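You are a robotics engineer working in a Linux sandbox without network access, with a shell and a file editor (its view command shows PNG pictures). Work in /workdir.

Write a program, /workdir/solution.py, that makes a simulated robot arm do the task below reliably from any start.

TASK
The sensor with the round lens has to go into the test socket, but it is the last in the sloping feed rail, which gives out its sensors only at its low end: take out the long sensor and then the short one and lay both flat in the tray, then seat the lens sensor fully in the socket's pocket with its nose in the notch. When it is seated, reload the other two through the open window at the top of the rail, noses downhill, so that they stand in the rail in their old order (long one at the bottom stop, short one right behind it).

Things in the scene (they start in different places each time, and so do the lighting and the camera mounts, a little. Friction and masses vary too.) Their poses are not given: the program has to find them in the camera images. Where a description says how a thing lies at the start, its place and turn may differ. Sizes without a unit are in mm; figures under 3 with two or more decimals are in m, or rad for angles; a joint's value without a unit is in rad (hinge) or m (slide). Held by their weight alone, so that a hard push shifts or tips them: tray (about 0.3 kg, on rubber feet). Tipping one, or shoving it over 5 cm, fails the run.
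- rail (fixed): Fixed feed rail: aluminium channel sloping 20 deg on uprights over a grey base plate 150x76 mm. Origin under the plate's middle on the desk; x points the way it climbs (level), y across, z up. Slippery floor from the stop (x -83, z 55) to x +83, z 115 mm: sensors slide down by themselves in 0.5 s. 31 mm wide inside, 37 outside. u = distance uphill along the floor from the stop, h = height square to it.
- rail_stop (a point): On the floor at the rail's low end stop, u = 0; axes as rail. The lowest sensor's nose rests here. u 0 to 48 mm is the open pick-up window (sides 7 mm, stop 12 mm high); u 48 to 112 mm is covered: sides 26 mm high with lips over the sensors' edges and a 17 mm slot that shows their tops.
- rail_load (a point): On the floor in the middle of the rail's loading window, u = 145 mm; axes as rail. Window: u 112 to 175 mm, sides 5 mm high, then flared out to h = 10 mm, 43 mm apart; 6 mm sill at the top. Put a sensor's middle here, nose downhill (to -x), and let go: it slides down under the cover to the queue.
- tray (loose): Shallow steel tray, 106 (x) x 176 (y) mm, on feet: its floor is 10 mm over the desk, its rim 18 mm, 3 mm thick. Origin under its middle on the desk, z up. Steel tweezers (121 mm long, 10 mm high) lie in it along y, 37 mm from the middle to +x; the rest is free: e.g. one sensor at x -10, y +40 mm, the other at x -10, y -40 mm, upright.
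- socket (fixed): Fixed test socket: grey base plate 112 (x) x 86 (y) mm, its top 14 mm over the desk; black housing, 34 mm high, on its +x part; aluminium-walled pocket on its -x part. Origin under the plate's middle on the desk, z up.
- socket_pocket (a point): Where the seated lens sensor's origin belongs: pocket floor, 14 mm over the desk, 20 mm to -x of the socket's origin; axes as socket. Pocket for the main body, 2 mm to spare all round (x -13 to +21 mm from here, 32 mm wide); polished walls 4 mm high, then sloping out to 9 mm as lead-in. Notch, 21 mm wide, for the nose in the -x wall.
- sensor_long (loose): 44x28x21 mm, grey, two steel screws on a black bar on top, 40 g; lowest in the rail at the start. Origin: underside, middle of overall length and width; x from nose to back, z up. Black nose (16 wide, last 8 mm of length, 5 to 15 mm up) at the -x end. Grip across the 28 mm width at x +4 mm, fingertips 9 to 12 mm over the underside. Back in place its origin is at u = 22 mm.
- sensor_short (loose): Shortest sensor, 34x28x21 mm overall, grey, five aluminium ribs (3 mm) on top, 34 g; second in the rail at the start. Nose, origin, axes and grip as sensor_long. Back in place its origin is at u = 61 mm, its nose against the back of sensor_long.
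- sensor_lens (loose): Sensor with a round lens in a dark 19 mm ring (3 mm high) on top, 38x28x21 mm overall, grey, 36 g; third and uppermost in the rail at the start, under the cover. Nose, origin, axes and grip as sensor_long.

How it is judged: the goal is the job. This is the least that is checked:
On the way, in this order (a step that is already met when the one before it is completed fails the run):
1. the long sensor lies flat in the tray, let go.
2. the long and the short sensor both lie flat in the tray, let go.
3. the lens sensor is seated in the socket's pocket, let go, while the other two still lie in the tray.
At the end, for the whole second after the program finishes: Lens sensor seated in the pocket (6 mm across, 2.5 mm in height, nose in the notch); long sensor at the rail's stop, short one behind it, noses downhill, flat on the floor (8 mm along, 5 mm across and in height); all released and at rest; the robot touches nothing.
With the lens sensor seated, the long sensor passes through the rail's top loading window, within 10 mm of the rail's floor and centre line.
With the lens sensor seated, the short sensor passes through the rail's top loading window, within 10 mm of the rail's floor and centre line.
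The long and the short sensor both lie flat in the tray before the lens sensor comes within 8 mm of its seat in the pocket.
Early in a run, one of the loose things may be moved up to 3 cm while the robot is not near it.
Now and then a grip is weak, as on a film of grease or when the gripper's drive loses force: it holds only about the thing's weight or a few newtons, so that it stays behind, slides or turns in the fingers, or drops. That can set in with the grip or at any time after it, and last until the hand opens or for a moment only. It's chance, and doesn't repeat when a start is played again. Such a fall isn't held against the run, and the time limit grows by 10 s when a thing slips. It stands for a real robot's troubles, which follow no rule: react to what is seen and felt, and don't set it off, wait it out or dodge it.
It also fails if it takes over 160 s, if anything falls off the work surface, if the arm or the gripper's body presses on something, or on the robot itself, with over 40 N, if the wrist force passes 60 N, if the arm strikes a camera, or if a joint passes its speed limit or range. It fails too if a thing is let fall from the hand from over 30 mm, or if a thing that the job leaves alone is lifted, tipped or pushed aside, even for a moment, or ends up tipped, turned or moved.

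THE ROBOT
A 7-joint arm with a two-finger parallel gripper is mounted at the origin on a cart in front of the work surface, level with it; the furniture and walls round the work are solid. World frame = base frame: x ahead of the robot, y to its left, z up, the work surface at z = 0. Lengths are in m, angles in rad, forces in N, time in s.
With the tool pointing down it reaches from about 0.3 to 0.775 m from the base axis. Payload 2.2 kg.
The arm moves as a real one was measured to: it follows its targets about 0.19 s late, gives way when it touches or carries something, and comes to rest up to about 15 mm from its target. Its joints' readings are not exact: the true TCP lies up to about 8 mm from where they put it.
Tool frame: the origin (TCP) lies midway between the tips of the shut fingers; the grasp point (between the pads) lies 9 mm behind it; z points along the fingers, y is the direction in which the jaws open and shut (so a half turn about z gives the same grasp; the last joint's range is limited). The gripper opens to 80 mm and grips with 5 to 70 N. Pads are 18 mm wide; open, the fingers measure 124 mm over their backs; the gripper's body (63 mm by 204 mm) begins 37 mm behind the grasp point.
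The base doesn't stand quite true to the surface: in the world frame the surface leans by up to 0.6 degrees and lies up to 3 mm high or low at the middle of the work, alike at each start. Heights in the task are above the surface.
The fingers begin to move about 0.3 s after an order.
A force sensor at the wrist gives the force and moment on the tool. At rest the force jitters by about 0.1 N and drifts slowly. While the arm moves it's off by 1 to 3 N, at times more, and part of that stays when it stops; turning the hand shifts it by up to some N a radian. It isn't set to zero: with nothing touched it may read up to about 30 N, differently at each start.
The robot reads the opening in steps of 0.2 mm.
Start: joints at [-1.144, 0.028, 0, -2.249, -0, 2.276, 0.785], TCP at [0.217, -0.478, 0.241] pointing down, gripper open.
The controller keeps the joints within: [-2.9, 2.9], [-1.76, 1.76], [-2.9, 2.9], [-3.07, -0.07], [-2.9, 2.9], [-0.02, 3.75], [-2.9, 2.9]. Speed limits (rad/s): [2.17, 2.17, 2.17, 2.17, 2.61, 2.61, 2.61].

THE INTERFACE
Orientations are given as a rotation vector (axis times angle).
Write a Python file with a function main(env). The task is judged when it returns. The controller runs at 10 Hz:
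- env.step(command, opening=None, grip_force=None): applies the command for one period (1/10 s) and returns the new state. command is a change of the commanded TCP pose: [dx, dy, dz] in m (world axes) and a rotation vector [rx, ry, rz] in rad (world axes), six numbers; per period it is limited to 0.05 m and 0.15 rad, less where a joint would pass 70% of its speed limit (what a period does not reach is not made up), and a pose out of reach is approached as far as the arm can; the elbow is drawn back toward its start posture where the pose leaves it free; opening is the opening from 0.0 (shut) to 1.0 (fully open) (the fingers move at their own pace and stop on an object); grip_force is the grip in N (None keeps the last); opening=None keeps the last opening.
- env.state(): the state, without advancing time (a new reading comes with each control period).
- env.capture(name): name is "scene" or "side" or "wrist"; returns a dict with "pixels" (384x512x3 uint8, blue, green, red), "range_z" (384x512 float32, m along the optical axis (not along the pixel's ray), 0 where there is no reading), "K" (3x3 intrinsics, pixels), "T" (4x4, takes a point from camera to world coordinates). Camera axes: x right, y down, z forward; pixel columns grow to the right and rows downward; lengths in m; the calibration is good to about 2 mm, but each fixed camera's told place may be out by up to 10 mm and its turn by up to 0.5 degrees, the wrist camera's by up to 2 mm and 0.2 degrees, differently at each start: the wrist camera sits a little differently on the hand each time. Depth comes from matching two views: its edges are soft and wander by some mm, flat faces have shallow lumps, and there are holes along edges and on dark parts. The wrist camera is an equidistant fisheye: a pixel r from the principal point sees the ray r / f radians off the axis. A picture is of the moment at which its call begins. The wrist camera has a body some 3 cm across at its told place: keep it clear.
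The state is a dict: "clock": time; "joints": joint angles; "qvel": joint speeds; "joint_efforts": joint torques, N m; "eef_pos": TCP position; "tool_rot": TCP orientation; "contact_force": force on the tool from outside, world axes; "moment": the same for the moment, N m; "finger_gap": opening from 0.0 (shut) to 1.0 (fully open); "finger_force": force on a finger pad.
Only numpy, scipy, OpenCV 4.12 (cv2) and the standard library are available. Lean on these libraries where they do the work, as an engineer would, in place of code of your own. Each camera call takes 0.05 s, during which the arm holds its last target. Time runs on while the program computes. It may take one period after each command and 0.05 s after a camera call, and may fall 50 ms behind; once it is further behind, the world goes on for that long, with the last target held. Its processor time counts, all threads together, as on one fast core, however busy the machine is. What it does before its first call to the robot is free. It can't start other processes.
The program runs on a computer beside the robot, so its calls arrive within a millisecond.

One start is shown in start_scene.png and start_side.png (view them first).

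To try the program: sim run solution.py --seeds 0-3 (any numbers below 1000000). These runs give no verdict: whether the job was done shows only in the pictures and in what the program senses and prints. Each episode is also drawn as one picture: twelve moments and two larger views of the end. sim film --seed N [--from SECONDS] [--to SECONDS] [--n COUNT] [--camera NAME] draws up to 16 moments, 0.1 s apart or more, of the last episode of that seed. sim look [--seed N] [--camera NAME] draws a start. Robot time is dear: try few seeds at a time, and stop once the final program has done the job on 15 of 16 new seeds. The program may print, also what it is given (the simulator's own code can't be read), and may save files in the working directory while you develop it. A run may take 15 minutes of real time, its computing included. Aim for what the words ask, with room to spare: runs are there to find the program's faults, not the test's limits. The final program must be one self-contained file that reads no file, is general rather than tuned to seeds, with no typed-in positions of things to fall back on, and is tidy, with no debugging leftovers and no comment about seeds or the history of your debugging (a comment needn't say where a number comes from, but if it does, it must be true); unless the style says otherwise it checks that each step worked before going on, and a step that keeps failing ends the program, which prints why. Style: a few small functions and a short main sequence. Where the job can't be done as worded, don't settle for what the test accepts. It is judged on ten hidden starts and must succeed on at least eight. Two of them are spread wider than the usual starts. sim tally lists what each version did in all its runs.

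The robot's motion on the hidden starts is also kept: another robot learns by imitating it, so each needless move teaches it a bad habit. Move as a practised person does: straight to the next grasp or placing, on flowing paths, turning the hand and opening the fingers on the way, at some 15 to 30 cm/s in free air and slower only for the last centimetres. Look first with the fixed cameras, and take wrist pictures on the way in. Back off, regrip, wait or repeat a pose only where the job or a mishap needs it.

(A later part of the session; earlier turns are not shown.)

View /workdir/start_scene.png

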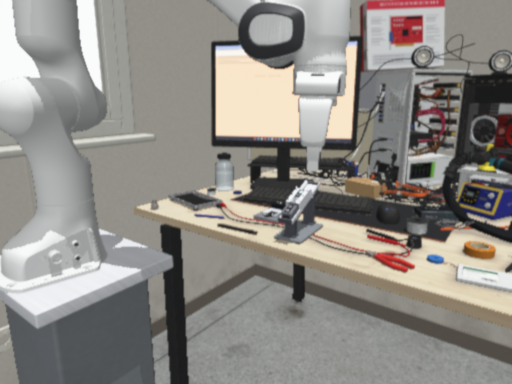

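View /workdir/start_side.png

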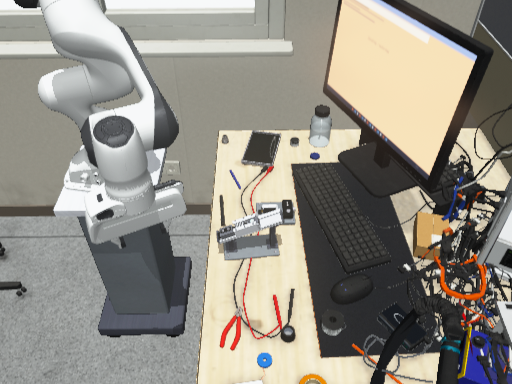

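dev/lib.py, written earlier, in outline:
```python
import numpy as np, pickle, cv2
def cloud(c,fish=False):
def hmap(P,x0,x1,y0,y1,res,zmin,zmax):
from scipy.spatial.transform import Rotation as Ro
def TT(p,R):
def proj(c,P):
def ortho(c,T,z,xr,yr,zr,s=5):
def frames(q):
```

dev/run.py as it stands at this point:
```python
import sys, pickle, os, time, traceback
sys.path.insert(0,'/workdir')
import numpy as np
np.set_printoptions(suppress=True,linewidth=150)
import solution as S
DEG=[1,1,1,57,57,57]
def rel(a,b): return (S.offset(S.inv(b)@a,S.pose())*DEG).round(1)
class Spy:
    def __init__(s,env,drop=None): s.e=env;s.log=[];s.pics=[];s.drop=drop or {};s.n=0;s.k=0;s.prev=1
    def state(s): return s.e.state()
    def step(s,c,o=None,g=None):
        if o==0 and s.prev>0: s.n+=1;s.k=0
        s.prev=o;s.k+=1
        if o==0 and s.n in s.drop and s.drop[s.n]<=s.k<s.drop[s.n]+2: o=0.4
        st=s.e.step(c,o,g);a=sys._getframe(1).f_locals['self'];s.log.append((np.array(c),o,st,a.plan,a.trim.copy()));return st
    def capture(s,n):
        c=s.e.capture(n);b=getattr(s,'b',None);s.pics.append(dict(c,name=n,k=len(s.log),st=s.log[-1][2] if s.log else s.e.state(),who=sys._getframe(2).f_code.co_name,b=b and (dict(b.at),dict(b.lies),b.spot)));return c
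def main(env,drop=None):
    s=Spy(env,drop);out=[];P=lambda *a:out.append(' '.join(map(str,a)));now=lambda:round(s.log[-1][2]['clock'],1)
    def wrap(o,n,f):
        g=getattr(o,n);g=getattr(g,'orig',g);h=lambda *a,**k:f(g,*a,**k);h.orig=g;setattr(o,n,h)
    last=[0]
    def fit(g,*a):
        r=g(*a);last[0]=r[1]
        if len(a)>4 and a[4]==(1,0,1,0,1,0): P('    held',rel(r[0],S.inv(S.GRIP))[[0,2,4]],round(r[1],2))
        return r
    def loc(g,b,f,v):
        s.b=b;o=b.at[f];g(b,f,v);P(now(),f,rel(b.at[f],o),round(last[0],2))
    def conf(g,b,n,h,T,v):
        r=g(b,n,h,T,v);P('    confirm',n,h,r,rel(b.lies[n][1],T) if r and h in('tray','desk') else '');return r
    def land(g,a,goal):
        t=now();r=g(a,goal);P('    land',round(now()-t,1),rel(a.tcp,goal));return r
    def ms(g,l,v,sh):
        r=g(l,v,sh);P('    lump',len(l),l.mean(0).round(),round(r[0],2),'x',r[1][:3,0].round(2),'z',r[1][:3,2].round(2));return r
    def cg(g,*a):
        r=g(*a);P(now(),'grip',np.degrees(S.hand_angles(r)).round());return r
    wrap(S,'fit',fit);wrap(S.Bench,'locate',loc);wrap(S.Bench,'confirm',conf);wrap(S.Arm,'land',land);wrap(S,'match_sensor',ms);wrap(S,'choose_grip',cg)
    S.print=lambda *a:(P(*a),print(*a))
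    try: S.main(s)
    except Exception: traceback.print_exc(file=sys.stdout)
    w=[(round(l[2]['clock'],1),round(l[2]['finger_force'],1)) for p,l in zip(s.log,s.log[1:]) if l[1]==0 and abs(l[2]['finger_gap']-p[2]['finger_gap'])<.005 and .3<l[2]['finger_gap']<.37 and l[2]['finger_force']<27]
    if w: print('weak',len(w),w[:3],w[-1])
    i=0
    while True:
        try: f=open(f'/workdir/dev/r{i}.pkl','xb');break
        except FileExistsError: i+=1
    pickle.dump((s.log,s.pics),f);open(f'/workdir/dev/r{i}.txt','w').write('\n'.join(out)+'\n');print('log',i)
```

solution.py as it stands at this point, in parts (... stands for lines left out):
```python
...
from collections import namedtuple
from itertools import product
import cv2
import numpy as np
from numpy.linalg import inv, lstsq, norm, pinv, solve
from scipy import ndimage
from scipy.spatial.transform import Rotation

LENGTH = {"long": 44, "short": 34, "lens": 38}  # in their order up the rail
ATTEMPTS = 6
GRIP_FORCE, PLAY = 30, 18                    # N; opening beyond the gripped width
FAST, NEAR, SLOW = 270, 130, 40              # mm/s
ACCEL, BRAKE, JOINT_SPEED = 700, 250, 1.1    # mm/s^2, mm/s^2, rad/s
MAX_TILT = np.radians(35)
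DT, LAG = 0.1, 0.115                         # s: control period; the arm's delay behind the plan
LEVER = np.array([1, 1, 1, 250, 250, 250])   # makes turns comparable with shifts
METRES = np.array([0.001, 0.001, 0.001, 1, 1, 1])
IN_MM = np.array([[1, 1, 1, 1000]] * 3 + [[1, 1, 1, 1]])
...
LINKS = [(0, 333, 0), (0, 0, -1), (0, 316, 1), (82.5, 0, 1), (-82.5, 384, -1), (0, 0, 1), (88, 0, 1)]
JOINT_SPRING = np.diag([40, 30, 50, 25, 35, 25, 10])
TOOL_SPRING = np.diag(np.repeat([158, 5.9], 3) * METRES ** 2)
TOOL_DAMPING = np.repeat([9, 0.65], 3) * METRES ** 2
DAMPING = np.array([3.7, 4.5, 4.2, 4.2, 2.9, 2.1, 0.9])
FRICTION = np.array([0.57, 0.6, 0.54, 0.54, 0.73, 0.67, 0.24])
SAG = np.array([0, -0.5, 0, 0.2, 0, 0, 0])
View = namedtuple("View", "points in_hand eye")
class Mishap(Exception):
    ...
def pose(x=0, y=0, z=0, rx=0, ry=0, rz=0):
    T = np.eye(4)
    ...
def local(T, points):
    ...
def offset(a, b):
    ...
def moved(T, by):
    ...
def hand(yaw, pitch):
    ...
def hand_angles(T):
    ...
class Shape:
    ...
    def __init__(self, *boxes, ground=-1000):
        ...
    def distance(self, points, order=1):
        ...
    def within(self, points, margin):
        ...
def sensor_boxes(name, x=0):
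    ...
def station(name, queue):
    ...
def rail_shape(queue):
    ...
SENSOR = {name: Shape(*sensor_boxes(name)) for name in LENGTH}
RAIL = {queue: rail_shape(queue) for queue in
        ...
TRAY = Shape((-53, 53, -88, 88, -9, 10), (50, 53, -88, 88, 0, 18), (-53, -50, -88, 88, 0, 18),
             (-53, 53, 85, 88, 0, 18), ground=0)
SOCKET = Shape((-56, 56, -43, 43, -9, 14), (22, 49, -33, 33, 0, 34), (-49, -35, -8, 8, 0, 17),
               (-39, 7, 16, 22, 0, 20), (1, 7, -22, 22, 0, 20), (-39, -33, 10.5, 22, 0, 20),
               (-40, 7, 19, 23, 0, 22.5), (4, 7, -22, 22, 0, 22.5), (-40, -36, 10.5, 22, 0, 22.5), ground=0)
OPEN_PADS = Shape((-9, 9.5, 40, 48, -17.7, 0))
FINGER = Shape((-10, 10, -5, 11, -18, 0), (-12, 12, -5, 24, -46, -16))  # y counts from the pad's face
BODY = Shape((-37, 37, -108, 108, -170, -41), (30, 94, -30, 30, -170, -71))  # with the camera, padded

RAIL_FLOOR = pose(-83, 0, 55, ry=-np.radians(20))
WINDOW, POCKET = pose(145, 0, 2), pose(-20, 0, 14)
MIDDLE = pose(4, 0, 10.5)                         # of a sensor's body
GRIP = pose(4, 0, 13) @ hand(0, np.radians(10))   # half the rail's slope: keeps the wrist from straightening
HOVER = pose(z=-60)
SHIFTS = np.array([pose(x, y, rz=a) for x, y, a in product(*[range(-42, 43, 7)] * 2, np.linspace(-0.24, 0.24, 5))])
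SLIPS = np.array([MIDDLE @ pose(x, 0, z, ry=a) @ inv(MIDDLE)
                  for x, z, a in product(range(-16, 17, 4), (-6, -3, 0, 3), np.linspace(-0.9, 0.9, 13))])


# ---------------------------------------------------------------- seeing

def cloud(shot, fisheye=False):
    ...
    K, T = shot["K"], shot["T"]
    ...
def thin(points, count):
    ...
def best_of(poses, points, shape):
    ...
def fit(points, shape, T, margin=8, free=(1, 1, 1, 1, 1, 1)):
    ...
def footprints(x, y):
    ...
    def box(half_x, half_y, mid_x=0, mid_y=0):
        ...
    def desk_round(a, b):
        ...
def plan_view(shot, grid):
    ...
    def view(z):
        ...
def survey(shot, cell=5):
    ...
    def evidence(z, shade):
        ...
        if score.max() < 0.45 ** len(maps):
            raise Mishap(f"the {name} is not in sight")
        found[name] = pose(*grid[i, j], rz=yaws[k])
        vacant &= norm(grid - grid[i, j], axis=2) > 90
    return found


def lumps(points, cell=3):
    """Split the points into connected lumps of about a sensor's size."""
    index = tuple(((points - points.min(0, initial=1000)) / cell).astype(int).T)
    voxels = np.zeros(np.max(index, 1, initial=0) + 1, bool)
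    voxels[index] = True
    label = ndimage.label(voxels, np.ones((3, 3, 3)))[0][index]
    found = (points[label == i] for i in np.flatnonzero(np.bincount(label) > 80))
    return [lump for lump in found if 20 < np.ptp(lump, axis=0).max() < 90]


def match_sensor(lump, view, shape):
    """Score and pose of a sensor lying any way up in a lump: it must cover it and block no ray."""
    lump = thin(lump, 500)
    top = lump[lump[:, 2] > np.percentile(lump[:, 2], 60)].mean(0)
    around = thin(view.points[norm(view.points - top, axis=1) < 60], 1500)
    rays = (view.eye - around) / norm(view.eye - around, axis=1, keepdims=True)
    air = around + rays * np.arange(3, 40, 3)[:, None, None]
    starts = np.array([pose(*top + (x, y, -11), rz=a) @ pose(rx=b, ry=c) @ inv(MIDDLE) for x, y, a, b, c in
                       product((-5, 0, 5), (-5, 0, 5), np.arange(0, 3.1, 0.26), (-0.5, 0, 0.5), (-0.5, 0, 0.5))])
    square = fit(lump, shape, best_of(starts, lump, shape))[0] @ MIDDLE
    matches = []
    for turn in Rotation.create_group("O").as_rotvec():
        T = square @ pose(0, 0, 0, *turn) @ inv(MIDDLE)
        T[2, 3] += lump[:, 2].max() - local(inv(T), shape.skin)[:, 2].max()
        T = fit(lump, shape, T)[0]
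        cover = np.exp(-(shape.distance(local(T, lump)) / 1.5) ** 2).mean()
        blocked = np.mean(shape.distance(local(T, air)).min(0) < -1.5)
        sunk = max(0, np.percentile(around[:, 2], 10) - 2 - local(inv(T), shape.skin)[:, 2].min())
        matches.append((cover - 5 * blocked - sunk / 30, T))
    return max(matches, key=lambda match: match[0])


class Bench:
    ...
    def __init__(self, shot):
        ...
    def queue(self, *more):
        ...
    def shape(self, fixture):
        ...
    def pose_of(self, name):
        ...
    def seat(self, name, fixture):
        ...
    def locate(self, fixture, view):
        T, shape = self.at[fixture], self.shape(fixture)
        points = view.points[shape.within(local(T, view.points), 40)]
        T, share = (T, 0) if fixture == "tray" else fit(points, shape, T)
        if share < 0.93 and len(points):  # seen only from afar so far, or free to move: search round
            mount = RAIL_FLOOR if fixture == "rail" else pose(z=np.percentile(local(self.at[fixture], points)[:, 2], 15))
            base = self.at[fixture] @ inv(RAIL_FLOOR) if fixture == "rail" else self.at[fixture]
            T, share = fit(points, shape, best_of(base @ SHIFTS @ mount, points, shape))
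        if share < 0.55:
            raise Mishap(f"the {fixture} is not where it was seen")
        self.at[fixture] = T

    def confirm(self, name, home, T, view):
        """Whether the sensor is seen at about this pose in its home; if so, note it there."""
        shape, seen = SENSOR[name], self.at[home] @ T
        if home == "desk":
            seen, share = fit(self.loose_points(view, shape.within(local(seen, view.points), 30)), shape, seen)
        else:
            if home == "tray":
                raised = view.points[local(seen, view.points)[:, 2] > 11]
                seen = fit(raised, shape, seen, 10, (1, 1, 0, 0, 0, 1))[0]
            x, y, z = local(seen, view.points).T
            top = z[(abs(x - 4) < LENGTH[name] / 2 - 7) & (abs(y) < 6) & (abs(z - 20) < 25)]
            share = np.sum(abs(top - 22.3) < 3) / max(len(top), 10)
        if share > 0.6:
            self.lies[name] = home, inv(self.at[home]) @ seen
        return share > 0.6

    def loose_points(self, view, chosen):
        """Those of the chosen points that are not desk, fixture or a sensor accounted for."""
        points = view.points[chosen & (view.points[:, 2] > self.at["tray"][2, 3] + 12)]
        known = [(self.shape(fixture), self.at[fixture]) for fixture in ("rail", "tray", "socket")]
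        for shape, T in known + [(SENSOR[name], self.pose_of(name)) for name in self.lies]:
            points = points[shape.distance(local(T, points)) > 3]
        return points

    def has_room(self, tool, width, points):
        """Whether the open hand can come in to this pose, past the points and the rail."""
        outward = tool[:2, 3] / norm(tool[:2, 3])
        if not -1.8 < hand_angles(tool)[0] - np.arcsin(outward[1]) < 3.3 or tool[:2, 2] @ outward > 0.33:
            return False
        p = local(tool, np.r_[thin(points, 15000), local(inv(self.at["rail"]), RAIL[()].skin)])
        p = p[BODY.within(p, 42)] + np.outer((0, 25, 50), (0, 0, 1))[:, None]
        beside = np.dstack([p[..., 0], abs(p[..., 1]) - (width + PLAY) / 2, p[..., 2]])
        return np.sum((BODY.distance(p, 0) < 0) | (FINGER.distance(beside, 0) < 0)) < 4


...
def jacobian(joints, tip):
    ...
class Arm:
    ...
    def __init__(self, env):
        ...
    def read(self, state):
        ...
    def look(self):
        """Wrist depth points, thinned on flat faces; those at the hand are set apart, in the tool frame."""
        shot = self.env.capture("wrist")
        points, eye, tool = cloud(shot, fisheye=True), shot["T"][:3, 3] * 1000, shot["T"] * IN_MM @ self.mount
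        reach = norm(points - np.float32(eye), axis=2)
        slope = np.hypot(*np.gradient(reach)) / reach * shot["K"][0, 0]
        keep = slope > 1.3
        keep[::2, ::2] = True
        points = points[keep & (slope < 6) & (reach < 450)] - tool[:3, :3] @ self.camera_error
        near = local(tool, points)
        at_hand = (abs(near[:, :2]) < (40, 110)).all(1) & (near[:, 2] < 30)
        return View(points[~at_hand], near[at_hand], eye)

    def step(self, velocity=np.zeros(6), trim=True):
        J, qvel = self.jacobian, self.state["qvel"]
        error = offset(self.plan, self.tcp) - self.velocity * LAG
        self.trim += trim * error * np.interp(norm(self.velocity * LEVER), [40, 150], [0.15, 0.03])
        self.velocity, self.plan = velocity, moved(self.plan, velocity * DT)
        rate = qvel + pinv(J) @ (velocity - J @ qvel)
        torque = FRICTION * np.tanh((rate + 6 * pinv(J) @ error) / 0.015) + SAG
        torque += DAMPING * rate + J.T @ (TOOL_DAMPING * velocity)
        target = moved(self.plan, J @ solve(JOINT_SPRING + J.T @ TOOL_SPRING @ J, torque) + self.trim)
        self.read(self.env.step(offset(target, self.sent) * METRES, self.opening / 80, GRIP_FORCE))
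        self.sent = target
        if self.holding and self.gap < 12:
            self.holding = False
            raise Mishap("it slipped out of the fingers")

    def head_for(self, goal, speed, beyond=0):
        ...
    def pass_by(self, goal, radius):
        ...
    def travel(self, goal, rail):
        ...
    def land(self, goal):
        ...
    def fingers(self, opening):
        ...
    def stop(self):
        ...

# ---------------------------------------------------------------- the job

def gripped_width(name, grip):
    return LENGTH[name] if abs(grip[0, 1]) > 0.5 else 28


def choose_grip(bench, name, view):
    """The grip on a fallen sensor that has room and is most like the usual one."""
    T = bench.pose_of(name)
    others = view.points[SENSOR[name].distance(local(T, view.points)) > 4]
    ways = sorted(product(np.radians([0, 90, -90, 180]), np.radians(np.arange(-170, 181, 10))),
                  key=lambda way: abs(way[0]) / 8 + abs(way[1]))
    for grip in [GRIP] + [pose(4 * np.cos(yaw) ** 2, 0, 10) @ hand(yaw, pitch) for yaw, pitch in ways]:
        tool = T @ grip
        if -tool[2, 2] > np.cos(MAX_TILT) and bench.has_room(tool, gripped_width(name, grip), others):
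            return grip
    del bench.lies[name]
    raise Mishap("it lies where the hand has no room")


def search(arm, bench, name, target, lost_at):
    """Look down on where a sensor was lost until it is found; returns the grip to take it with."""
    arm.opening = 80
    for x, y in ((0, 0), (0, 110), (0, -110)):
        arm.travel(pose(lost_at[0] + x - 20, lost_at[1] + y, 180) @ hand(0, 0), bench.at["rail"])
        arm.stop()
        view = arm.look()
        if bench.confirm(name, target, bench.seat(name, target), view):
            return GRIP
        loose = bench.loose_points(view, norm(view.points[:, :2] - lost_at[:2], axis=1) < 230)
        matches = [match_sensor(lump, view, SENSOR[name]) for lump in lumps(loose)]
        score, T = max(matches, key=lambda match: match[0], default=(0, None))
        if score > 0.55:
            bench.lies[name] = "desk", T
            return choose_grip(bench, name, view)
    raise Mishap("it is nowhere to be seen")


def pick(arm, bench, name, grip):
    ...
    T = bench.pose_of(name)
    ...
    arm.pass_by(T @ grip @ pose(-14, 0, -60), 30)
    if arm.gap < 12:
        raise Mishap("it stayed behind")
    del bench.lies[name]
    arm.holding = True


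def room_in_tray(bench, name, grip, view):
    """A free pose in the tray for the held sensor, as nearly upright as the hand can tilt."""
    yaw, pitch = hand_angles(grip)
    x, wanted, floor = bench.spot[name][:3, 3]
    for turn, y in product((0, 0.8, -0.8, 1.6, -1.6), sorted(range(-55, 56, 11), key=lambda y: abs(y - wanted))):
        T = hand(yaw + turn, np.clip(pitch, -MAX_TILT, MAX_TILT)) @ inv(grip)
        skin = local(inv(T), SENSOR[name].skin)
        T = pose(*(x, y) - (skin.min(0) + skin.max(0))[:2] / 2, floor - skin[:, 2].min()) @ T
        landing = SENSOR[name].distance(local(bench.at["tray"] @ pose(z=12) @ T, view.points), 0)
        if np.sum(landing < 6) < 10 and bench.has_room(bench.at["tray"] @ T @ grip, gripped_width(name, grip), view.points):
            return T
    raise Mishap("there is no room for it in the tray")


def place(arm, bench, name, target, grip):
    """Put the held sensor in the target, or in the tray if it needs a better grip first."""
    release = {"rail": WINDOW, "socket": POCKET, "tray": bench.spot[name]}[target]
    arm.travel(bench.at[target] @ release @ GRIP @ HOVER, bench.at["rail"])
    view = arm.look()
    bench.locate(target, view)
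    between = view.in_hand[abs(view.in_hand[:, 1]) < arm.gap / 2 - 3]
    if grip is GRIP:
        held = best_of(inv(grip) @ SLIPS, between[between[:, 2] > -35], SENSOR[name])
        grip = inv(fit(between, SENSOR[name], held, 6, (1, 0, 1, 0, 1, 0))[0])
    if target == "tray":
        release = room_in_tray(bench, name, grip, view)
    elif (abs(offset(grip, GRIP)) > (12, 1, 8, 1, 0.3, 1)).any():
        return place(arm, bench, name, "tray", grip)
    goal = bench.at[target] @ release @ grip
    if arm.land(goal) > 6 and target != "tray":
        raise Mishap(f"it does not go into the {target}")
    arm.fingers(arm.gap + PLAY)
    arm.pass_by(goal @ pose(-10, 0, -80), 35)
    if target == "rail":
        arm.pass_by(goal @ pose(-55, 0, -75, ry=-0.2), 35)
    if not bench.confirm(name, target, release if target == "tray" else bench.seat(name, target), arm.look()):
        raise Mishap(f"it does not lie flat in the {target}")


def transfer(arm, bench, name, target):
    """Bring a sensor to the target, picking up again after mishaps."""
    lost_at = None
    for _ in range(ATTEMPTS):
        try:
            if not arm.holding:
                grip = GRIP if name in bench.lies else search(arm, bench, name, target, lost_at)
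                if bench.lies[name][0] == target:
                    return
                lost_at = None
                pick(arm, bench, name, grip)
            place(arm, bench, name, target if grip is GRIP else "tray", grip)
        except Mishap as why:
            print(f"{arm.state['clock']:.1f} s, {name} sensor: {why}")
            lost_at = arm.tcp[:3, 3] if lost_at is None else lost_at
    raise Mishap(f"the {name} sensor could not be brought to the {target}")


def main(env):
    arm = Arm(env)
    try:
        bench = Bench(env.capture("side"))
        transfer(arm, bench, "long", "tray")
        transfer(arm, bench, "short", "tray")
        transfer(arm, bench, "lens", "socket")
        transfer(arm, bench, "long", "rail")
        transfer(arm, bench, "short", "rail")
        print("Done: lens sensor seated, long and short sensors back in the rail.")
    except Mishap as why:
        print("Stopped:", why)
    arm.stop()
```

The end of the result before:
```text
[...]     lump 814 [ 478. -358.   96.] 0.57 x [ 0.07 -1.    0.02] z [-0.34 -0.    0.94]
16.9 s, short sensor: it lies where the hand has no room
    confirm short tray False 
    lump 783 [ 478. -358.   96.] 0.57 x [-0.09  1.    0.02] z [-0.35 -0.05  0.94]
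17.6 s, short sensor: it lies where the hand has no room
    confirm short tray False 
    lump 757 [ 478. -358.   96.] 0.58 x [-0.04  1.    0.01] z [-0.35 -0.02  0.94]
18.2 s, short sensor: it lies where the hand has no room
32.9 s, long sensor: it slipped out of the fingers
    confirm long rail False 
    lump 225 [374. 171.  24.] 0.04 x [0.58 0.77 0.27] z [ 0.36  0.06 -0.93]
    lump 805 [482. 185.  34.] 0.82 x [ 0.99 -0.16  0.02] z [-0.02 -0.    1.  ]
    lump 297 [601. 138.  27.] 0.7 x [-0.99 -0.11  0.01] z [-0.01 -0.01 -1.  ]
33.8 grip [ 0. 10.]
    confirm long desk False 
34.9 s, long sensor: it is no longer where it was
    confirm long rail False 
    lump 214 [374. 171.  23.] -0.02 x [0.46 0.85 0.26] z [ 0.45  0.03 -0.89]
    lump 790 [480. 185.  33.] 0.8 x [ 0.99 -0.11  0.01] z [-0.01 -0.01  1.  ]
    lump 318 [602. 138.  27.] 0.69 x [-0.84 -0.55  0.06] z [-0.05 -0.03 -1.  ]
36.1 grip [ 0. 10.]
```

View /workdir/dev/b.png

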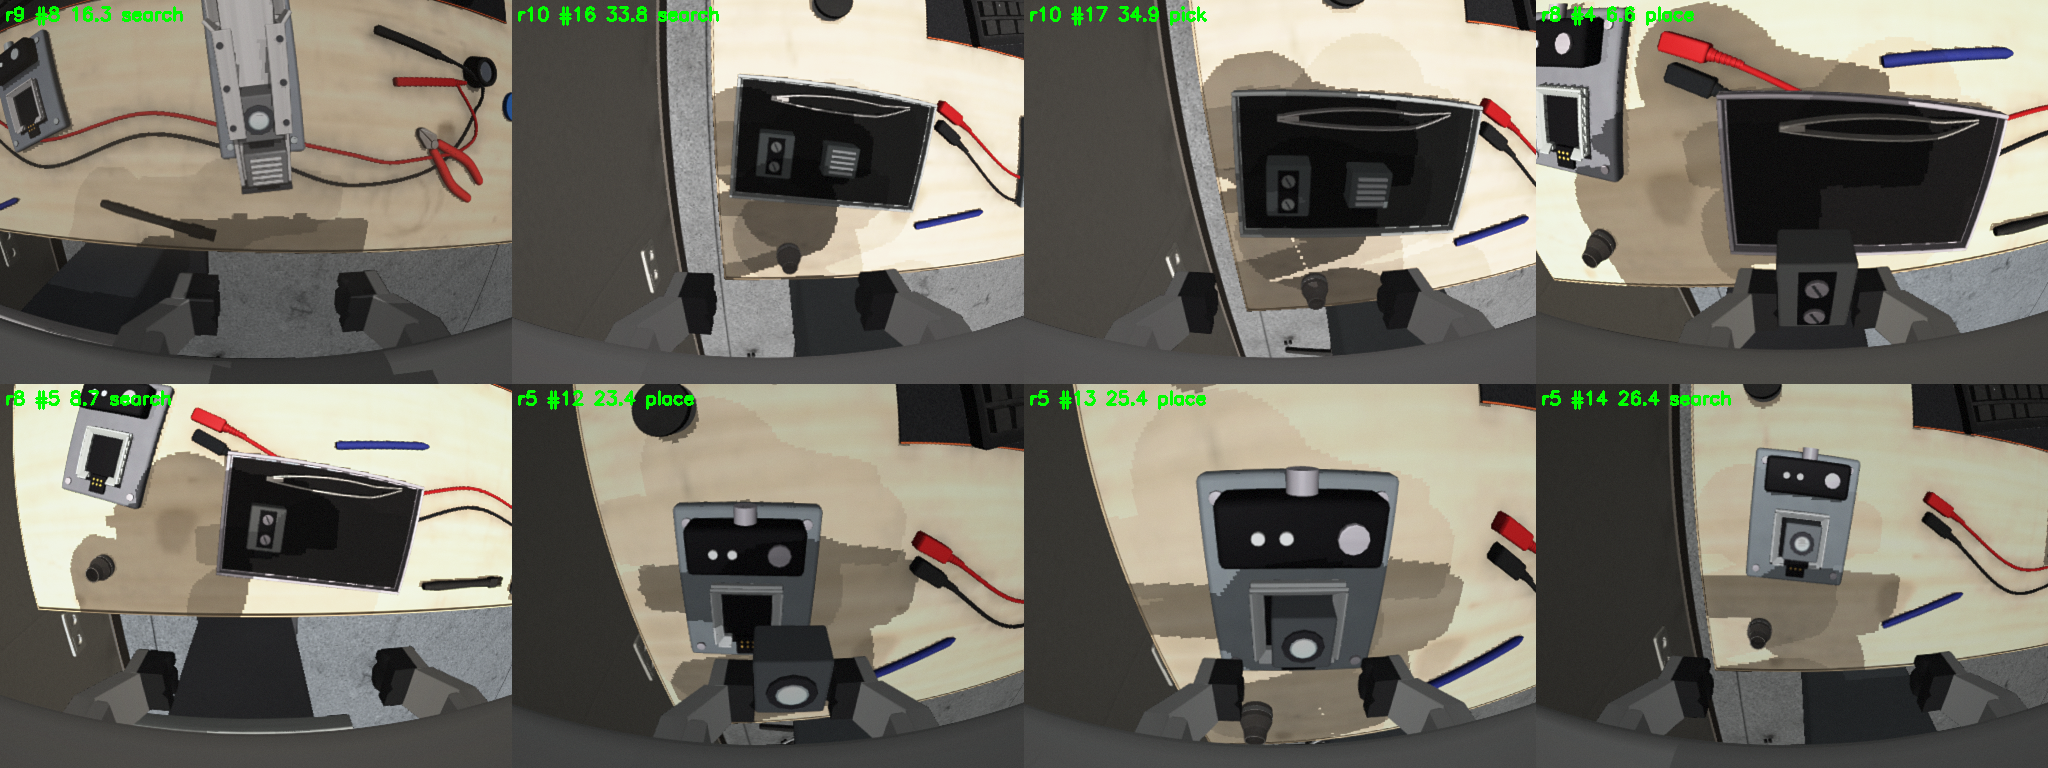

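```bash
cd /workdir; cat > dev/replay.py <<'E'
import sys;sys.path.insert(0,'/workdir')
import pickle,time
from solution import *
import solution as S
from lib import proj
np.set_printoptions(precision=2,suppress=True,linewidth=170)
class E:
    def __init__(s,pics): s.p=pics;s.i=0
    def state(s): return s.p[0]['st']
    def capture(s,n): return s.p[s.i]
def get(r,j,holding=False,cache={}):
    if r not in cache: cache.clear();cache[r]=pickle.load(open(f'/workdir/dev/r{r}.pkl','rb'))
    log,pics=cache[r];e=E(pics);arm=Arm(e);e.i=j;arm.holding=holding;v=arm.look();b=Bench.__new__(Bench)
    if pics[j]['b']: b.at,b.lies,b.spot=[dict(x) for x in pics[j]['b']]
    return v,b,pics[j]
def draw(c,name,T,pts=(),sc=4,R=50,txt=''):
    uv0=proj(c,T[:3,3]/1000);M=np.float32([[sc,0,(R-uv0[0])*sc],[0,sc,(R-uv0[1])*sc]]);f=lambda P:((proj(c,P/1000)-uv0+R)*sc).astype(int)
    im=cv2.warpAffine((255*(c['pixels']/255)**.6).astype(np.uint8),M,(2*R*sc,2*R*sc),flags=cv2.INTER_CUBIC)
    for P,col in pts:
        for p in f(P): cv2.circle(im,tuple(p.tolist()),1,col,-1)
    for b,col in zip(sensor_boxes(name),((0,255,0),(0,255,255),(0,0,255))):
        C=f(local(inv(T),np.array(list(product(b[:2],b[2:4],b[4:] if col!=(0,255,255) else (23,23))))))
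        for i in range(8):
            for k in (1,2,4):
                if i&k: cv2.line(im,tuple(C[i].tolist()),tuple(C[i^k].tolist()),col,1,16)
    return cv2.putText(im,txt,(3,15),0,.5,(255,0,255),1)
E
cat > dev/t2.py <<'E'
from replay import *
ims=[]
for j in (16,17):
    v,b,c=get(10,j);b.lies.pop('long',None);P=b.loose_points(v,norm(v.points[:,:2]-[482,185],axis=1)<50);l=lumps(P)[0];sc,T=match_sensor(l,v,SENSOR['long'])
    T2,sh=fit(P,SENSOR['long'],T);d=SENSOR['long'].distance(local(T2,P));print(sc,sh,len(P),offset(T2,T))
    ims.append(draw(c,'long',T2,[(P[abs(d)<2],(255,0,0)),(P[d>2],(0,0,255)),(P[d<-2],(0,255,255))],5))
    Q=local(T2,v.points);Q=Q[norm(Q,axis=1)<50];im=np.zeros((500,500,3),np.uint8);im[::50]=60;im[:,::50]=60
    for a,o in ((0,200),(1,450)):
        q=Q[(abs(Q[:,1-a])<7)&(Q[:,2]>-9)&(Q[:,2]<39)];im[(o-q[:,2]*5).astype(int),(250+q[:,a]*5).astype(int)]=255
    ims.append(im)
cv2.imwrite('dev/a.png',np.hstack(ims))
E
python3 dev/t2.py
```

View /workdir/dev/a.png

```text
0.8179296346286774 0.9636803874092009 1039 [ 0.08  0.39  0.06  0.   -0.    0.01]
0.8411228895972205 0.9883381924198251 1798 [ 0.02  0.02  0.02 -0.01 -0.   -0.  ]
```

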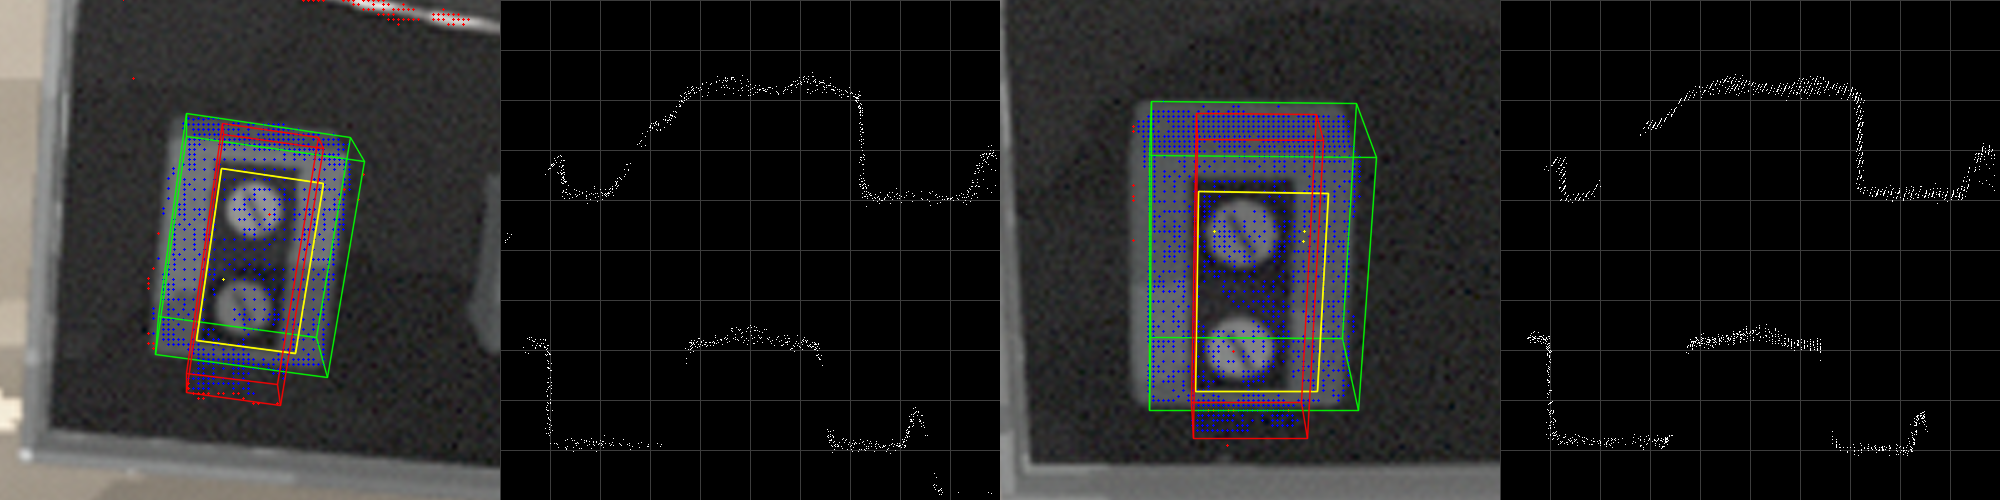

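```bash
cd /workdir; cat > dev/ed.py <<'E'
s=open('/workdir/solution.py').read()
def rep(a,b):
    global s
    assert s.count(a)==1,(s.count(a),a)
    s=s.replace(a,b)
def between(a,b,new):
    global s
    i=s.index(a);j=s.index(b,i);s=s[:i]+new+s[j:]
def save(): open('/workdir/solution.py','w').write(s)
E
cd dev; python3 - <<'E'
from ed import *
rep("ATTEMPTS = 6","ATTEMPTS = 8")
rep("GRIP = pose(4, 0, 13)","GRIP = pose(4, 0, 11)")
rep("WINDOW, POCKET = pose(145, 0, 2)","WINDOW, POCKET = pose(145, 0, 3)")
rep("HOVER = pose(z=-60)","HOVER, HIGH_HOVER = pose(z=-65), pose(z=-115)")
rep("range(-42, 43, 7)","range(-56, 57, 8)")
rep("shape.within(local(T, view.points), 40)","shape.within(local(T, view.points), 50)")
rep("(near[:, 2] < 30)","(near[:, 2] < (30 if self.holding else 5))")
rep("[40, 150], [0.15, 0.03]","[40, 130], [0.15, 0]")
between("    def confirm(","    def has_room",'''    def confirm(self, name, home, T, view):
        """Whether the sensor is seen at about this pose in its home; if so, note it there."""
        shape, seen = SENSOR[name], self.at[home] @ T
        if home == "tray":
            raised = view.points[local(seen, view.points)[:, 2] > 11]
            seen = fit(raised, shape, seen, 10, (1, 1, 0, 0, 0, 1))[0]
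        there = top_is_seen(name, seen, view)
        if home == "rail":  # the last in the queue shows that none has moved up
            last = self.queue(name)[-1]
            there &= top_is_seen(last, self.at["rail"] @ pose(station(last, self.queue(name))), view)
        if home == "desk":
            seen, share = fit(self.loose_points(name, view, seen[:2, 3], 50), shape, seen, 5)
            there = share > 0.6
        if there:
            self.lies[name] = home, inv(self.at[home]) @ seen
        return there

    def loose_points(self, name, view, centre, radius):
        """The points round a place that are not desk, fixture or one of the other sensors."""
        points = view.points[norm(view.points[:, :2] - centre, axis=1) < radius]
        known = [(self.shape(fixture), self.at[fixture]) for fixture in ("rail", "tray", "socket")]
        for shape, T in known + [(SENSOR[other], self.pose_of(other)) for other in self.lies if other != name]:
            points = points[shape.distance(local(T, points)) > 3]
        return points[local(self.at["rail"] @ inv(RAIL_FLOOR), points)[:, 2] > 12]

''')
rep("def lumps(",'''def top_is_seen(name, T, view):
    """Whether the depth points show the top of an upright sensor at this pose."""
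    x, y, z = local(T, view.points).T
    top = z[(abs(x - 4) < LENGTH[name] / 2 - 7) & (abs(y) < 6) & (abs(z - 20) < 25)]
    return np.sum(abs(top - 22.3) < 3) > 0.6 * max(len(top), 10)


def lumps(''')
rep('''    lump = thin(lump, 500)
    top = lump[lump[:, 2] > np.percentile(lump[:, 2], 60)].mean(0)
    around = thin(view.points[norm(view.points - top, axis=1) < 60], 1500)
''','''    stride = len(lump) // 500 + 1
    lump, top = lump[::stride], lump[lump[:, 2] > np.percentile(lump[:, 2], 60)].mean(0)
    around = view.points[norm(view.points - top, axis=1) < 50][::stride]
''')
rep("blocked = np.mean(shape.distance(local(T, air)).min(0) < -1.5)","blocked = np.sum(shape.distance(local(T, air)).min(0) < -1.5) / len(lump)")
rep("cover - 5 * blocked","cover - 2 * blocked")
rep("p = p[BODY.within(p, 42)] + np.outer((0, 25, 50), (0, 0, 1))[:, None]","p = p[BODY.within(p, (0, 0, 42))] + np.outer((0, 15, 35, 60, 90), (0, 0, 1))[:, None]")
between("def choose_grip","def room_in_tray",'''def choose_grip(bench, name, T, view):
    """The grip on a fallen sensor that has room and is most like the usual one, if any."""
    others = view.points[SENSOR[name].distance(local(T, view.points)) > 4]
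    ways = sorted(product(np.radians([0, 90, -90, 180]), np.radians(np.arange(-170, 181, 10))),
                  key=lambda way: abs(way[0]) / 8 + abs(way[1]))
    for grip in [GRIP] + [pose(4 * np.cos(yaw) ** 2, 0, 10) @ hand(yaw, pitch) for yaw, pitch in ways]:
        if -(T @ grip)[2, 2] > np.cos(MAX_TILT) and bench.has_room(T @ grip, gripped_width(name, grip), others):
            return grip


def search(arm, bench, name, target):
    """Look down on where a sensor was lost until it is found; returns the grip to take it with."""
    (x, y, z), why = arm.tcp[:3, 3], "is nowhere to be seen"
    arm.opening = 60
    for viewpoint in (pose(x, y, min(z + 70, 180)), pose(x - 40, y + 100, 180), pose(x - 40, y - 100, 180)):
        arm.travel(viewpoint @ hand(0, 0), bench.at["rail"])
        arm.stop()
        view = arm.look()
        if any(bench.confirm(name, home, bench.seat(name, home), view) for home in {"rail", target} - {"tray"}):
            return GRIP
        matches = [match_sensor(lump, view, SENSOR[name]) for lump in lumps(bench.loose_points(name, view, (x, y), 220))]
        score, T = max(matches, key=lambda match: match[0], default=(0, None))
        if score > 0.55:
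            grip, why = choose_grip(bench, name, T, view), "lies where the hand has no room"
            in_tray = inv(bench.at["tray"]) @ T
            on_spot = grip is GRIP and (abs(offset(in_tray, bench.spot[name])) < (15, 15, 3, 0.1, 0.1, 0.4)).all()
            if grip is not None:
                bench.lies[name] = ("tray", in_tray) if on_spot else ("desk", T)
                return grip
    raise Mishap(f"the {name} sensor {why}")


def pick(arm, bench, name, grip):
    home = bench.lies[name][0]
    arm.opening = gripped_width(name, grip) + PLAY
    arm.travel(bench.pose_of(name) @ grip @ (HIGH_HOVER if home == "desk" else HOVER), bench.at["rail"])
    view = arm.look()
    if home != "desk":
        bench.locate(home, view)
    there = bench.confirm(name, home, inv(bench.at[home]) @ bench.pose_of(name), view)
    goal = bench.pose_of(name) @ grip
    del bench.lies[name]
    if not there:
        raise Mishap("it is no longer where it was")
    arm.land(goal)
    arm.fingers(0)
    arm.pass_by(goal @ (HIGH_HOVER if home == "desk" else pose(-14, 0, -60)), 30)
    arm.holding = True


''')
between("def place(","def main",'''def place(arm, bench, name, target, grip):
    """Put the held sensor in the target, or in the tray if it needs a better grip first."""
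    release = {"rail": WINDOW, "socket": POCKET @ pose(z=0.5), "tray": bench.spot[name]}[target]
    usual = grip is GRIP
    arm.travel(bench.at[target] @ release @ GRIP @ (HOVER if usual else HIGH_HOVER), bench.at["rail"])
    view = arm.look()
    bench.locate(target, view)
    if usual:
        grip = grip_seen(name, view)
    if target == "tray":
        release = room_in_tray(bench, name, grip, view)
    elif (abs(offset(grip, GRIP)) > (12, 1, 9, 1, 0.3, 1)).any():
        return place(arm, bench, name, "tray", grip)
    goal = bench.at[target] @ release @ grip
    if not usual:
        arm.travel(goal @ HIGH_HOVER, bench.at["rail"])
    if arm.land(goal) > 6 and target != "tray":
        raise Mishap(f"it does not go into the {target}")
    arm.fingers(arm.gap + PLAY)
    arm.pass_by(goal @ pose(-8, 0, -85), 35)
    if target == "rail":
        arm.pass_by(goal @ pose(-55, 0, -75, ry=-0.2), 35)
    if release[0, 0] < 0.9 or release[2, 2] < 0.9:
        raise Mishap("it needs another grip")
    if not bench.confirm(name, target, release if target == "tray" else bench.seat(name, target), arm.look()):
        raise Mishap(f"it does not lie flat in the {target}")


def transfer(arm, bench, name, target):
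    """Bring a sensor to the target, taking it up again after mishaps."""
    grip = GRIP
    for _ in range(ATTEMPTS):
        if not arm.holding:
            grip = GRIP if name in bench.lies else search(arm, bench, name, target)
            if bench.lies[name][0] == target:
                return
        try:
            if not arm.holding:
                pick(arm, bench, name, grip)
            place(arm, bench, name, target if grip is GRIP else "tray", grip)
        except Mishap as why:
            print(f"{arm.state['clock']:.1f} s, {name} sensor: {why}")
    raise Mishap(f"the {name} sensor could not be brought to the {target}")


''')
rep("def lumps(",'''def grip_seen(name, view):
    """The tool's pose on the held sensor, which may have slid or turned between the pads."""
    points = view.in_hand[(abs(view.in_hand[:, 1]) < 11) & (view.in_hand[:, 2] > -35)]
    held = best_of(inv(GRIP) @ SLIPS, points, SENSOR[name])
    return inv(fit(points, SENSOR[name], held, 6, (1, 0, 1, 0, 1, 0))[0])


def lumps(''')
rep("    arm.stop()\n" if False else '''        print("Stopped:", why)
    arm.stop()''','''        print("Stopped:", why)
    arm.holding = False
    arm.stop()''')
save()
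E
cd ..; sed -i "s/P(now(),'grip',np.degrees(S.hand_angles(r)).round())/P(now(),'grip',None if r is None else np.degrees(S.hand_angles(r)).round())/" dev/run.py
cat > dev/drop.py <<'E'
import sys;sys.path.insert(0,'/workdir/dev')
import run,numpy as np,os
def main(env):
    r=np.random.default_rng(int.from_bytes(os.urandom(4),'little'));S=run.S;d={0:0};t=S.transfer;t=getattr(t,'orig',t);which=set(r.choice(5,3,replace=False).tolist());c=[0]
    def tr(arm,*a):
        if c[0] in which: d[arm.env.n+1]=int(r.integers(6,24))
        c[0]+=1;t(arm,*a)
    tr.orig=t;S.transfer=tr;run.main(env,d);print('induced',d)
E
sim run dev/drop.py --seeds 12-15 | grep -v drawn; for i in 13 14 15 16; do echo == $i; grep -E "lump|grip|sensor" dev/r$i.txt; done
```

```text
seed 12: ran (137.28 s, 10.38 s of it while the program computed)
  peaks (forces smoothed over 0.04 s; joint_speed as a share of its limit): {'wrist_N': 16.95, 'joint_speed': 0.51}
  printed:
    14.1 s, short sensor: it slipped out of the fingers
    27.7 s, short sensor: it needs another grip
    47.6 s, short sensor: it needs another grip
    64.9 s, lens sensor: it slipped out of the fingers
    91.4 s, long sensor: it slipped out of the fingers
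    105.5 s, long sensor: it does not lie flat in the rail
    127.3 s, long sensor: it does not lie flat in the rail
    130.7 s, short sensor: it is no longer where it was
    Stopped: the short sensor is nowhere to be seen
    weak 1 [(83.7, 16.8)] (83.7, 16.8)
    log 14
    induced {0: 0, 2: 11, 6: 11, 9: 16}
seed 13: stopped at 86.54 s: the arm or the gripper's body pressed on something with over 40 N (gripper body/arm wrist3 on monitor_left_c0) (86.54 s, 8.46 s of it while the program computed)
  peaks (forces smoothed over 0.04 s; joint_speed as a share of its limit): {'wrist_N': 41.69, 'joint_speed': 0.5}
  printed:
    25.4 s, lens sensor: it slipped out of the fingers
    40.9 s, lens sensor: it needs another grip
    54.8 s, lens sensor: it needs another grip
    67.5 s, lens sensor: it needs another grip
    75.5 s, lens sensor: it is no longer where it was
    82.2 s, lens sensor: it is no longer where it was
seed 14: stopped at 26.19 s: the arm or the gripper's body pressed on something with over 40 N (arm wrist2 on monitor_left_c0) (26.19 s, 3.22 s of it while the program computed)
  peaks (forces smoothed over 0.04 s; joint_speed as a share of its limit): {'wrist_N': 6.04, 'joint_speed': 0.49}
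  printed:
    5.9 s, long sensor: it slipped out of the fingers
    23.3 s, short sensor: it slipped out of the fingers
seed 15: ran (58.65 s, 3.85 s of it while the program computed)
  peaks (forces smoothed over 0.04 s; joint_speed as a share of its limit): {'wrist_N': 1.91, 'joint_speed': 0.41}
  printed:
    22.9 s, lens sensor: it slipped out of the fingers
    36.1 s, long sensor: it slipped out of the fingers
    48.2 s, short sensor: it slipped out of the fingers
    Done: lens sensor seated, long and short sensors back in the rail.
    weak 1 [(35.9, 1.4)] (35.9, 1.4)
    log 13
    induced {0: 0, 3: 22, 5: 21, 7: 7}
4 run
== 13
22.9 s, lens sensor: it slipped out of the fingers
    lump 163 [ 469. -171.   25.] 0.74 x [0.96 0.2  0.19] z [ 0.22 -0.11 -0.97]
    lump 1531 [ 497. -405.   20.] -0.5 x [ 0.88  0.46 -0.13] z [ 0.02 -0.31 -0.95]
    lump 289 [ 512. -510.   16.] -1.06 x [ 0.35  0.93 -0.1 ] z [ 0.88 -0.37 -0.3 ]
    lump 977 [ 555. -403.   32.] 0.29 x [-0.31 -0.95 -0.02] z [ 0.02  0.01 -1.  ]
    lump 218 [ 550. -495.   15.] -1.46 x [0.68 0.73 0.07] z [ 0.73 -0.69  0.02]
    lump 610 [ 569. -259.   22.] 0.85 x [ 1.   -0.01  0.01] z [-0.01  0.02  1.  ]
    lump 721 [ 666. -469.   31.] 0.48 x [0.8  0.6  0.03] z [-0.57  0.74  0.35]
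24.0 grip [ 0. 10.]
36.1 s, long sensor: it slipped out of the fingers
    lump 118 [ 356. -315.   13.] -1.41 x [ 0.28 -0.44 -0.85] z [-0.8   0.39 -0.46]
    lump 1359 [ 470. -156.   32.] 0.86 x [0.99 0.13 0.  ] z [ 0.   -0.02  1.  ]
    lump 451 [600. -28.  21.] 0.4 x [ 0.26 -0.97  0.02] z [0.96 0.26 0.13]
36.8 grip [ 0. 10.]
48.2 s, short sensor: it slipped out of the fingers
    lump 310 [451.  80.  30.] -1.03 x [-0.23 -0.95  0.21] z [ 0.97 -0.23  0.06]
    lump 671 [464. -97.  31.] 0.79 x [ 1.   -0.01  0.03] z [-0.03  0.06  1.  ]
    lump 530 [557.  52.  50.] -1.31 x [-0.65  0.09 -0.76] z [-0.75  0.13  0.65]
49.2 grip [ 0. 10.]
Done: lens sensor seated, long and short sensors back in the rail.
== 14
14.1 s, short sensor: it slipped out of the fingers
    lump 166 [435.  74.  26.] -2.34 x [-0.01 -0.98  0.18] z [0.36 0.17 0.92]
    lump 440 [ 470. -231.   23.] 0.68 x [-0.17 -0.99  0.01] z [ 0.01 -0.01 -1.  ]
    lump 136 [513.  10.  14.] -0.74 x [ 1.   -0.07  0.01] z [-0.07 -1.   -0.  ]
15.4 grip [   0. -150.]
27.7 s, short sensor: it needs another grip
    lump 285 [390. 192.  22.] -0.06 x [ 0.05 -0.97  0.23] z [0.98 0.09 0.16]
    lump 892 [439.  31.  39.] 0.51 x [-0.04 -0.73  0.68] z [ 0.06 -0.68 -0.73]
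    lump 424 [515.  15.  15.] -0.58 x [ 1.    0.02 -0.  ] z [ 0.02 -1.   -0.02]
    lump 1265 [ 544. -136.   35.] 0.29 x [-0.94  0.33 -0.05] z [ 0.02 -0.1  -0.99]
    lump 380 [389. 194.  21.] -0.45 x [ 0.38 -0.9   0.2 ] z [-0.86 -0.43 -0.27]
    lump 591 [434.  36.  37.] 0.35 x [ 0.8  -0.17  0.58] z [-0.12  0.9   0.42]
    lump 325 [515.  14.  16.] -0.43 x [-0.01  1.    0.07] z [ 0.03 -0.07  1.  ]
    lump 177 [390. 188.  21.] -0.24 x [ 0.84 -0.49  0.23] z [-0.52 -0.84  0.13]
    lump 694 [435.  22.  36.] 0.86 x [ 0.02 -0.03 -1.  ] z [-0.04  1.   -0.03]
    lump 225 [435.  75.  27.] -2.2 x [ 0.02 -0.06 -1.  ] z [ 0.    1.   -0.06]
    lump 178 [484.  71.  20.] -0.34 x [-0.01  1.    0.04] z [-0.76 -0.03  0.65]
    lump 157 [521.  10.  14.] -0.93 x [-0.51  0.25 -0.82] z [-0.74  0.35  0.57]
34.6 grip [  0. -60.]
47.6 s, short sensor: it needs another grip
    lump 313 [390. 193.  22.] 0.04 x [ 0.9  -0.27  0.33] z [-0.3  -0.95  0.04]
    lump 1075 [438.  36.  33.] 0.82 x [-0.02  1.    0.  ] z [-0.05 -0.    1.  ]
    lump 466 [515.  14.  15.] -0.54 x [-0.44 -0.9   0.01] z [ 0.9  -0.44  0.03]
    lump 1288 [ 543. -136.   35.] 0.33 x [-0.96  0.27 -0.01] z [ 0.   -0.04 -1.  ]
50.3 grip [ 0. 10.]
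64.9 s, lens sensor: it slipped out of the fingers
    lump 488 [ 378. -173.   22.] 0.82 x [ 0.88 -0.48  0.03] z [-0.05 -0.01  1.  ]
    lump 383 [ 382. -275.   25.] -0.58 x [-0.05  0.16  0.99] z [ 0.99 -0.15  0.07]
    lump 139 [437.  20.  26.] 0.79 x [-0.12 -0.99  0.06] z [-0.05  0.07  1.  ]
    lump 619 [ 489. -295.   33.] -0.38 x [ 0.33  0.94 -0.  ] z [-0.94  0.33 -0.02]
    lump 968 [ 542. -152.   37.] 0.4 x [ 0.6   0.79 -0.15] z [-0.25 -0.   -0.97]
    lump 168 [ 562. -124.   18.] 0.52 x [ 0.89 -0.29  0.34] z [ 0.44  0.42 -0.79]
    lump 307 [604. -57.  20.] -0.32 x [-0.64  0.72 -0.26] z [0.64 0.69 0.34]
66.0 grip [90. -0.]
91.4 s, long sensor: it slipped out of the fingers
    lump 185 [ 383. -271.   22.] 0.4 x [0.09 1.   0.01] z [-0.77  0.08 -0.63]
    lump 138 [427. -53.  17.] -1.92 x [ 0.06 -0.06 -1.  ] z [-0.03 -1.    0.06]
    lump 156 [440.  22.  26.] 0.68 x [ 0.04 -1.    0.01] z [-0.03  0.01  1.  ]
    lump 83 [479. -52.  17.] -3.48 x [ 0.44  0.   -0.9 ] z [-0.  1.  0.]
    lump 950 [ 493. -295.   42.] 0.31 x [-0.03 -0.17 -0.98] z [-0.14 -0.98  0.17]
    lump 585 [538.  -5.  21.] 0.66 x [ 0.14 -0.99  0.01] z [0.04 0.01 1.  ]
92.6 grip [ 0. 10.]
105.5 s, long sensor: it does not lie flat in the rail
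    lump 2339 [ 466. -296.  124.] 0.4 x [ 0.94 -0.16  0.31] z [ 0.35  0.31 -0.88]
    lump 85 [ 493. -151.   33.] 0.37 x [-0.11  0.    0.99] z [0.28 0.96 0.03]
    lump 366 [ 382. -275.   25.] -1.21 x [ 0.02 -0.02  1.  ] z [-0.97 -0.25  0.01]
    lump 1711 [ 463. -291.  124.] 0.56 x [0.04 0.95 0.32] z [-0.37 -0.28  0.89]
    lump 443 [ 486. -294.   27.] 0.11 x [-0.17  0.02 -0.99] z [ 0.98 -0.07 -0.17]
    lump 90 [ 488. -289.   82.] -0.21 x [-0.97  0.24  0.02] z [ 0.02 -0.01  1.  ]
107.6 grip [-90.  -0.]
127.3 s, long sensor: it does not lie flat in the rail
    lump 512 [ 369. -284.   85.] 0.51 x [ 0.19  0.98 -0.01] z [ 0.33 -0.07 -0.94]
    lump 85 [ 495. -148.   33.] 0.18 x [-0.08  0.08  0.99] z [ 0.29  0.96 -0.06]
130.7 s, short sensor: it is no longer where it was
    lump 1158 [533.   3.  23.] 0.23 x [ 0.67 -0.71  0.21] z [-0.15  0.14  0.98]
    lump 357 [389. 195.  22.] -0.54 x [ 0.26 -0.95  0.18] z [0.92 0.3  0.25]
    lump 86 [481. -86.  19.] -1.74 x [-0.94 -0.12  0.32] z [-0.31  0.73 -0.61]
    lump 1041 [531.   6.  23.] 0.22 x [ 0.63 -0.75  0.21] z [-0.16  0.14  0.98]
    lump 171 [389. 189.  22.] 0.09 x [-0.22 -0.93  0.3 ] z [-0.96  0.16 -0.21]
    lump 173 [481.  79.  20.] -0.32 x [ 0.04 -1.    0.01] z [0.75 0.03 0.66]
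    lump 901 [536.  -4.  23.] 0.48 x [ 0.09 -1.   -0.04] z [ 0.02 -0.04  1.  ]
Stopped: the short sensor is nowhere to be seen
== 15
== 16
grep: dev/r15.txt: No such file or directory
grep: dev/r16.txt: No such file or directory
```

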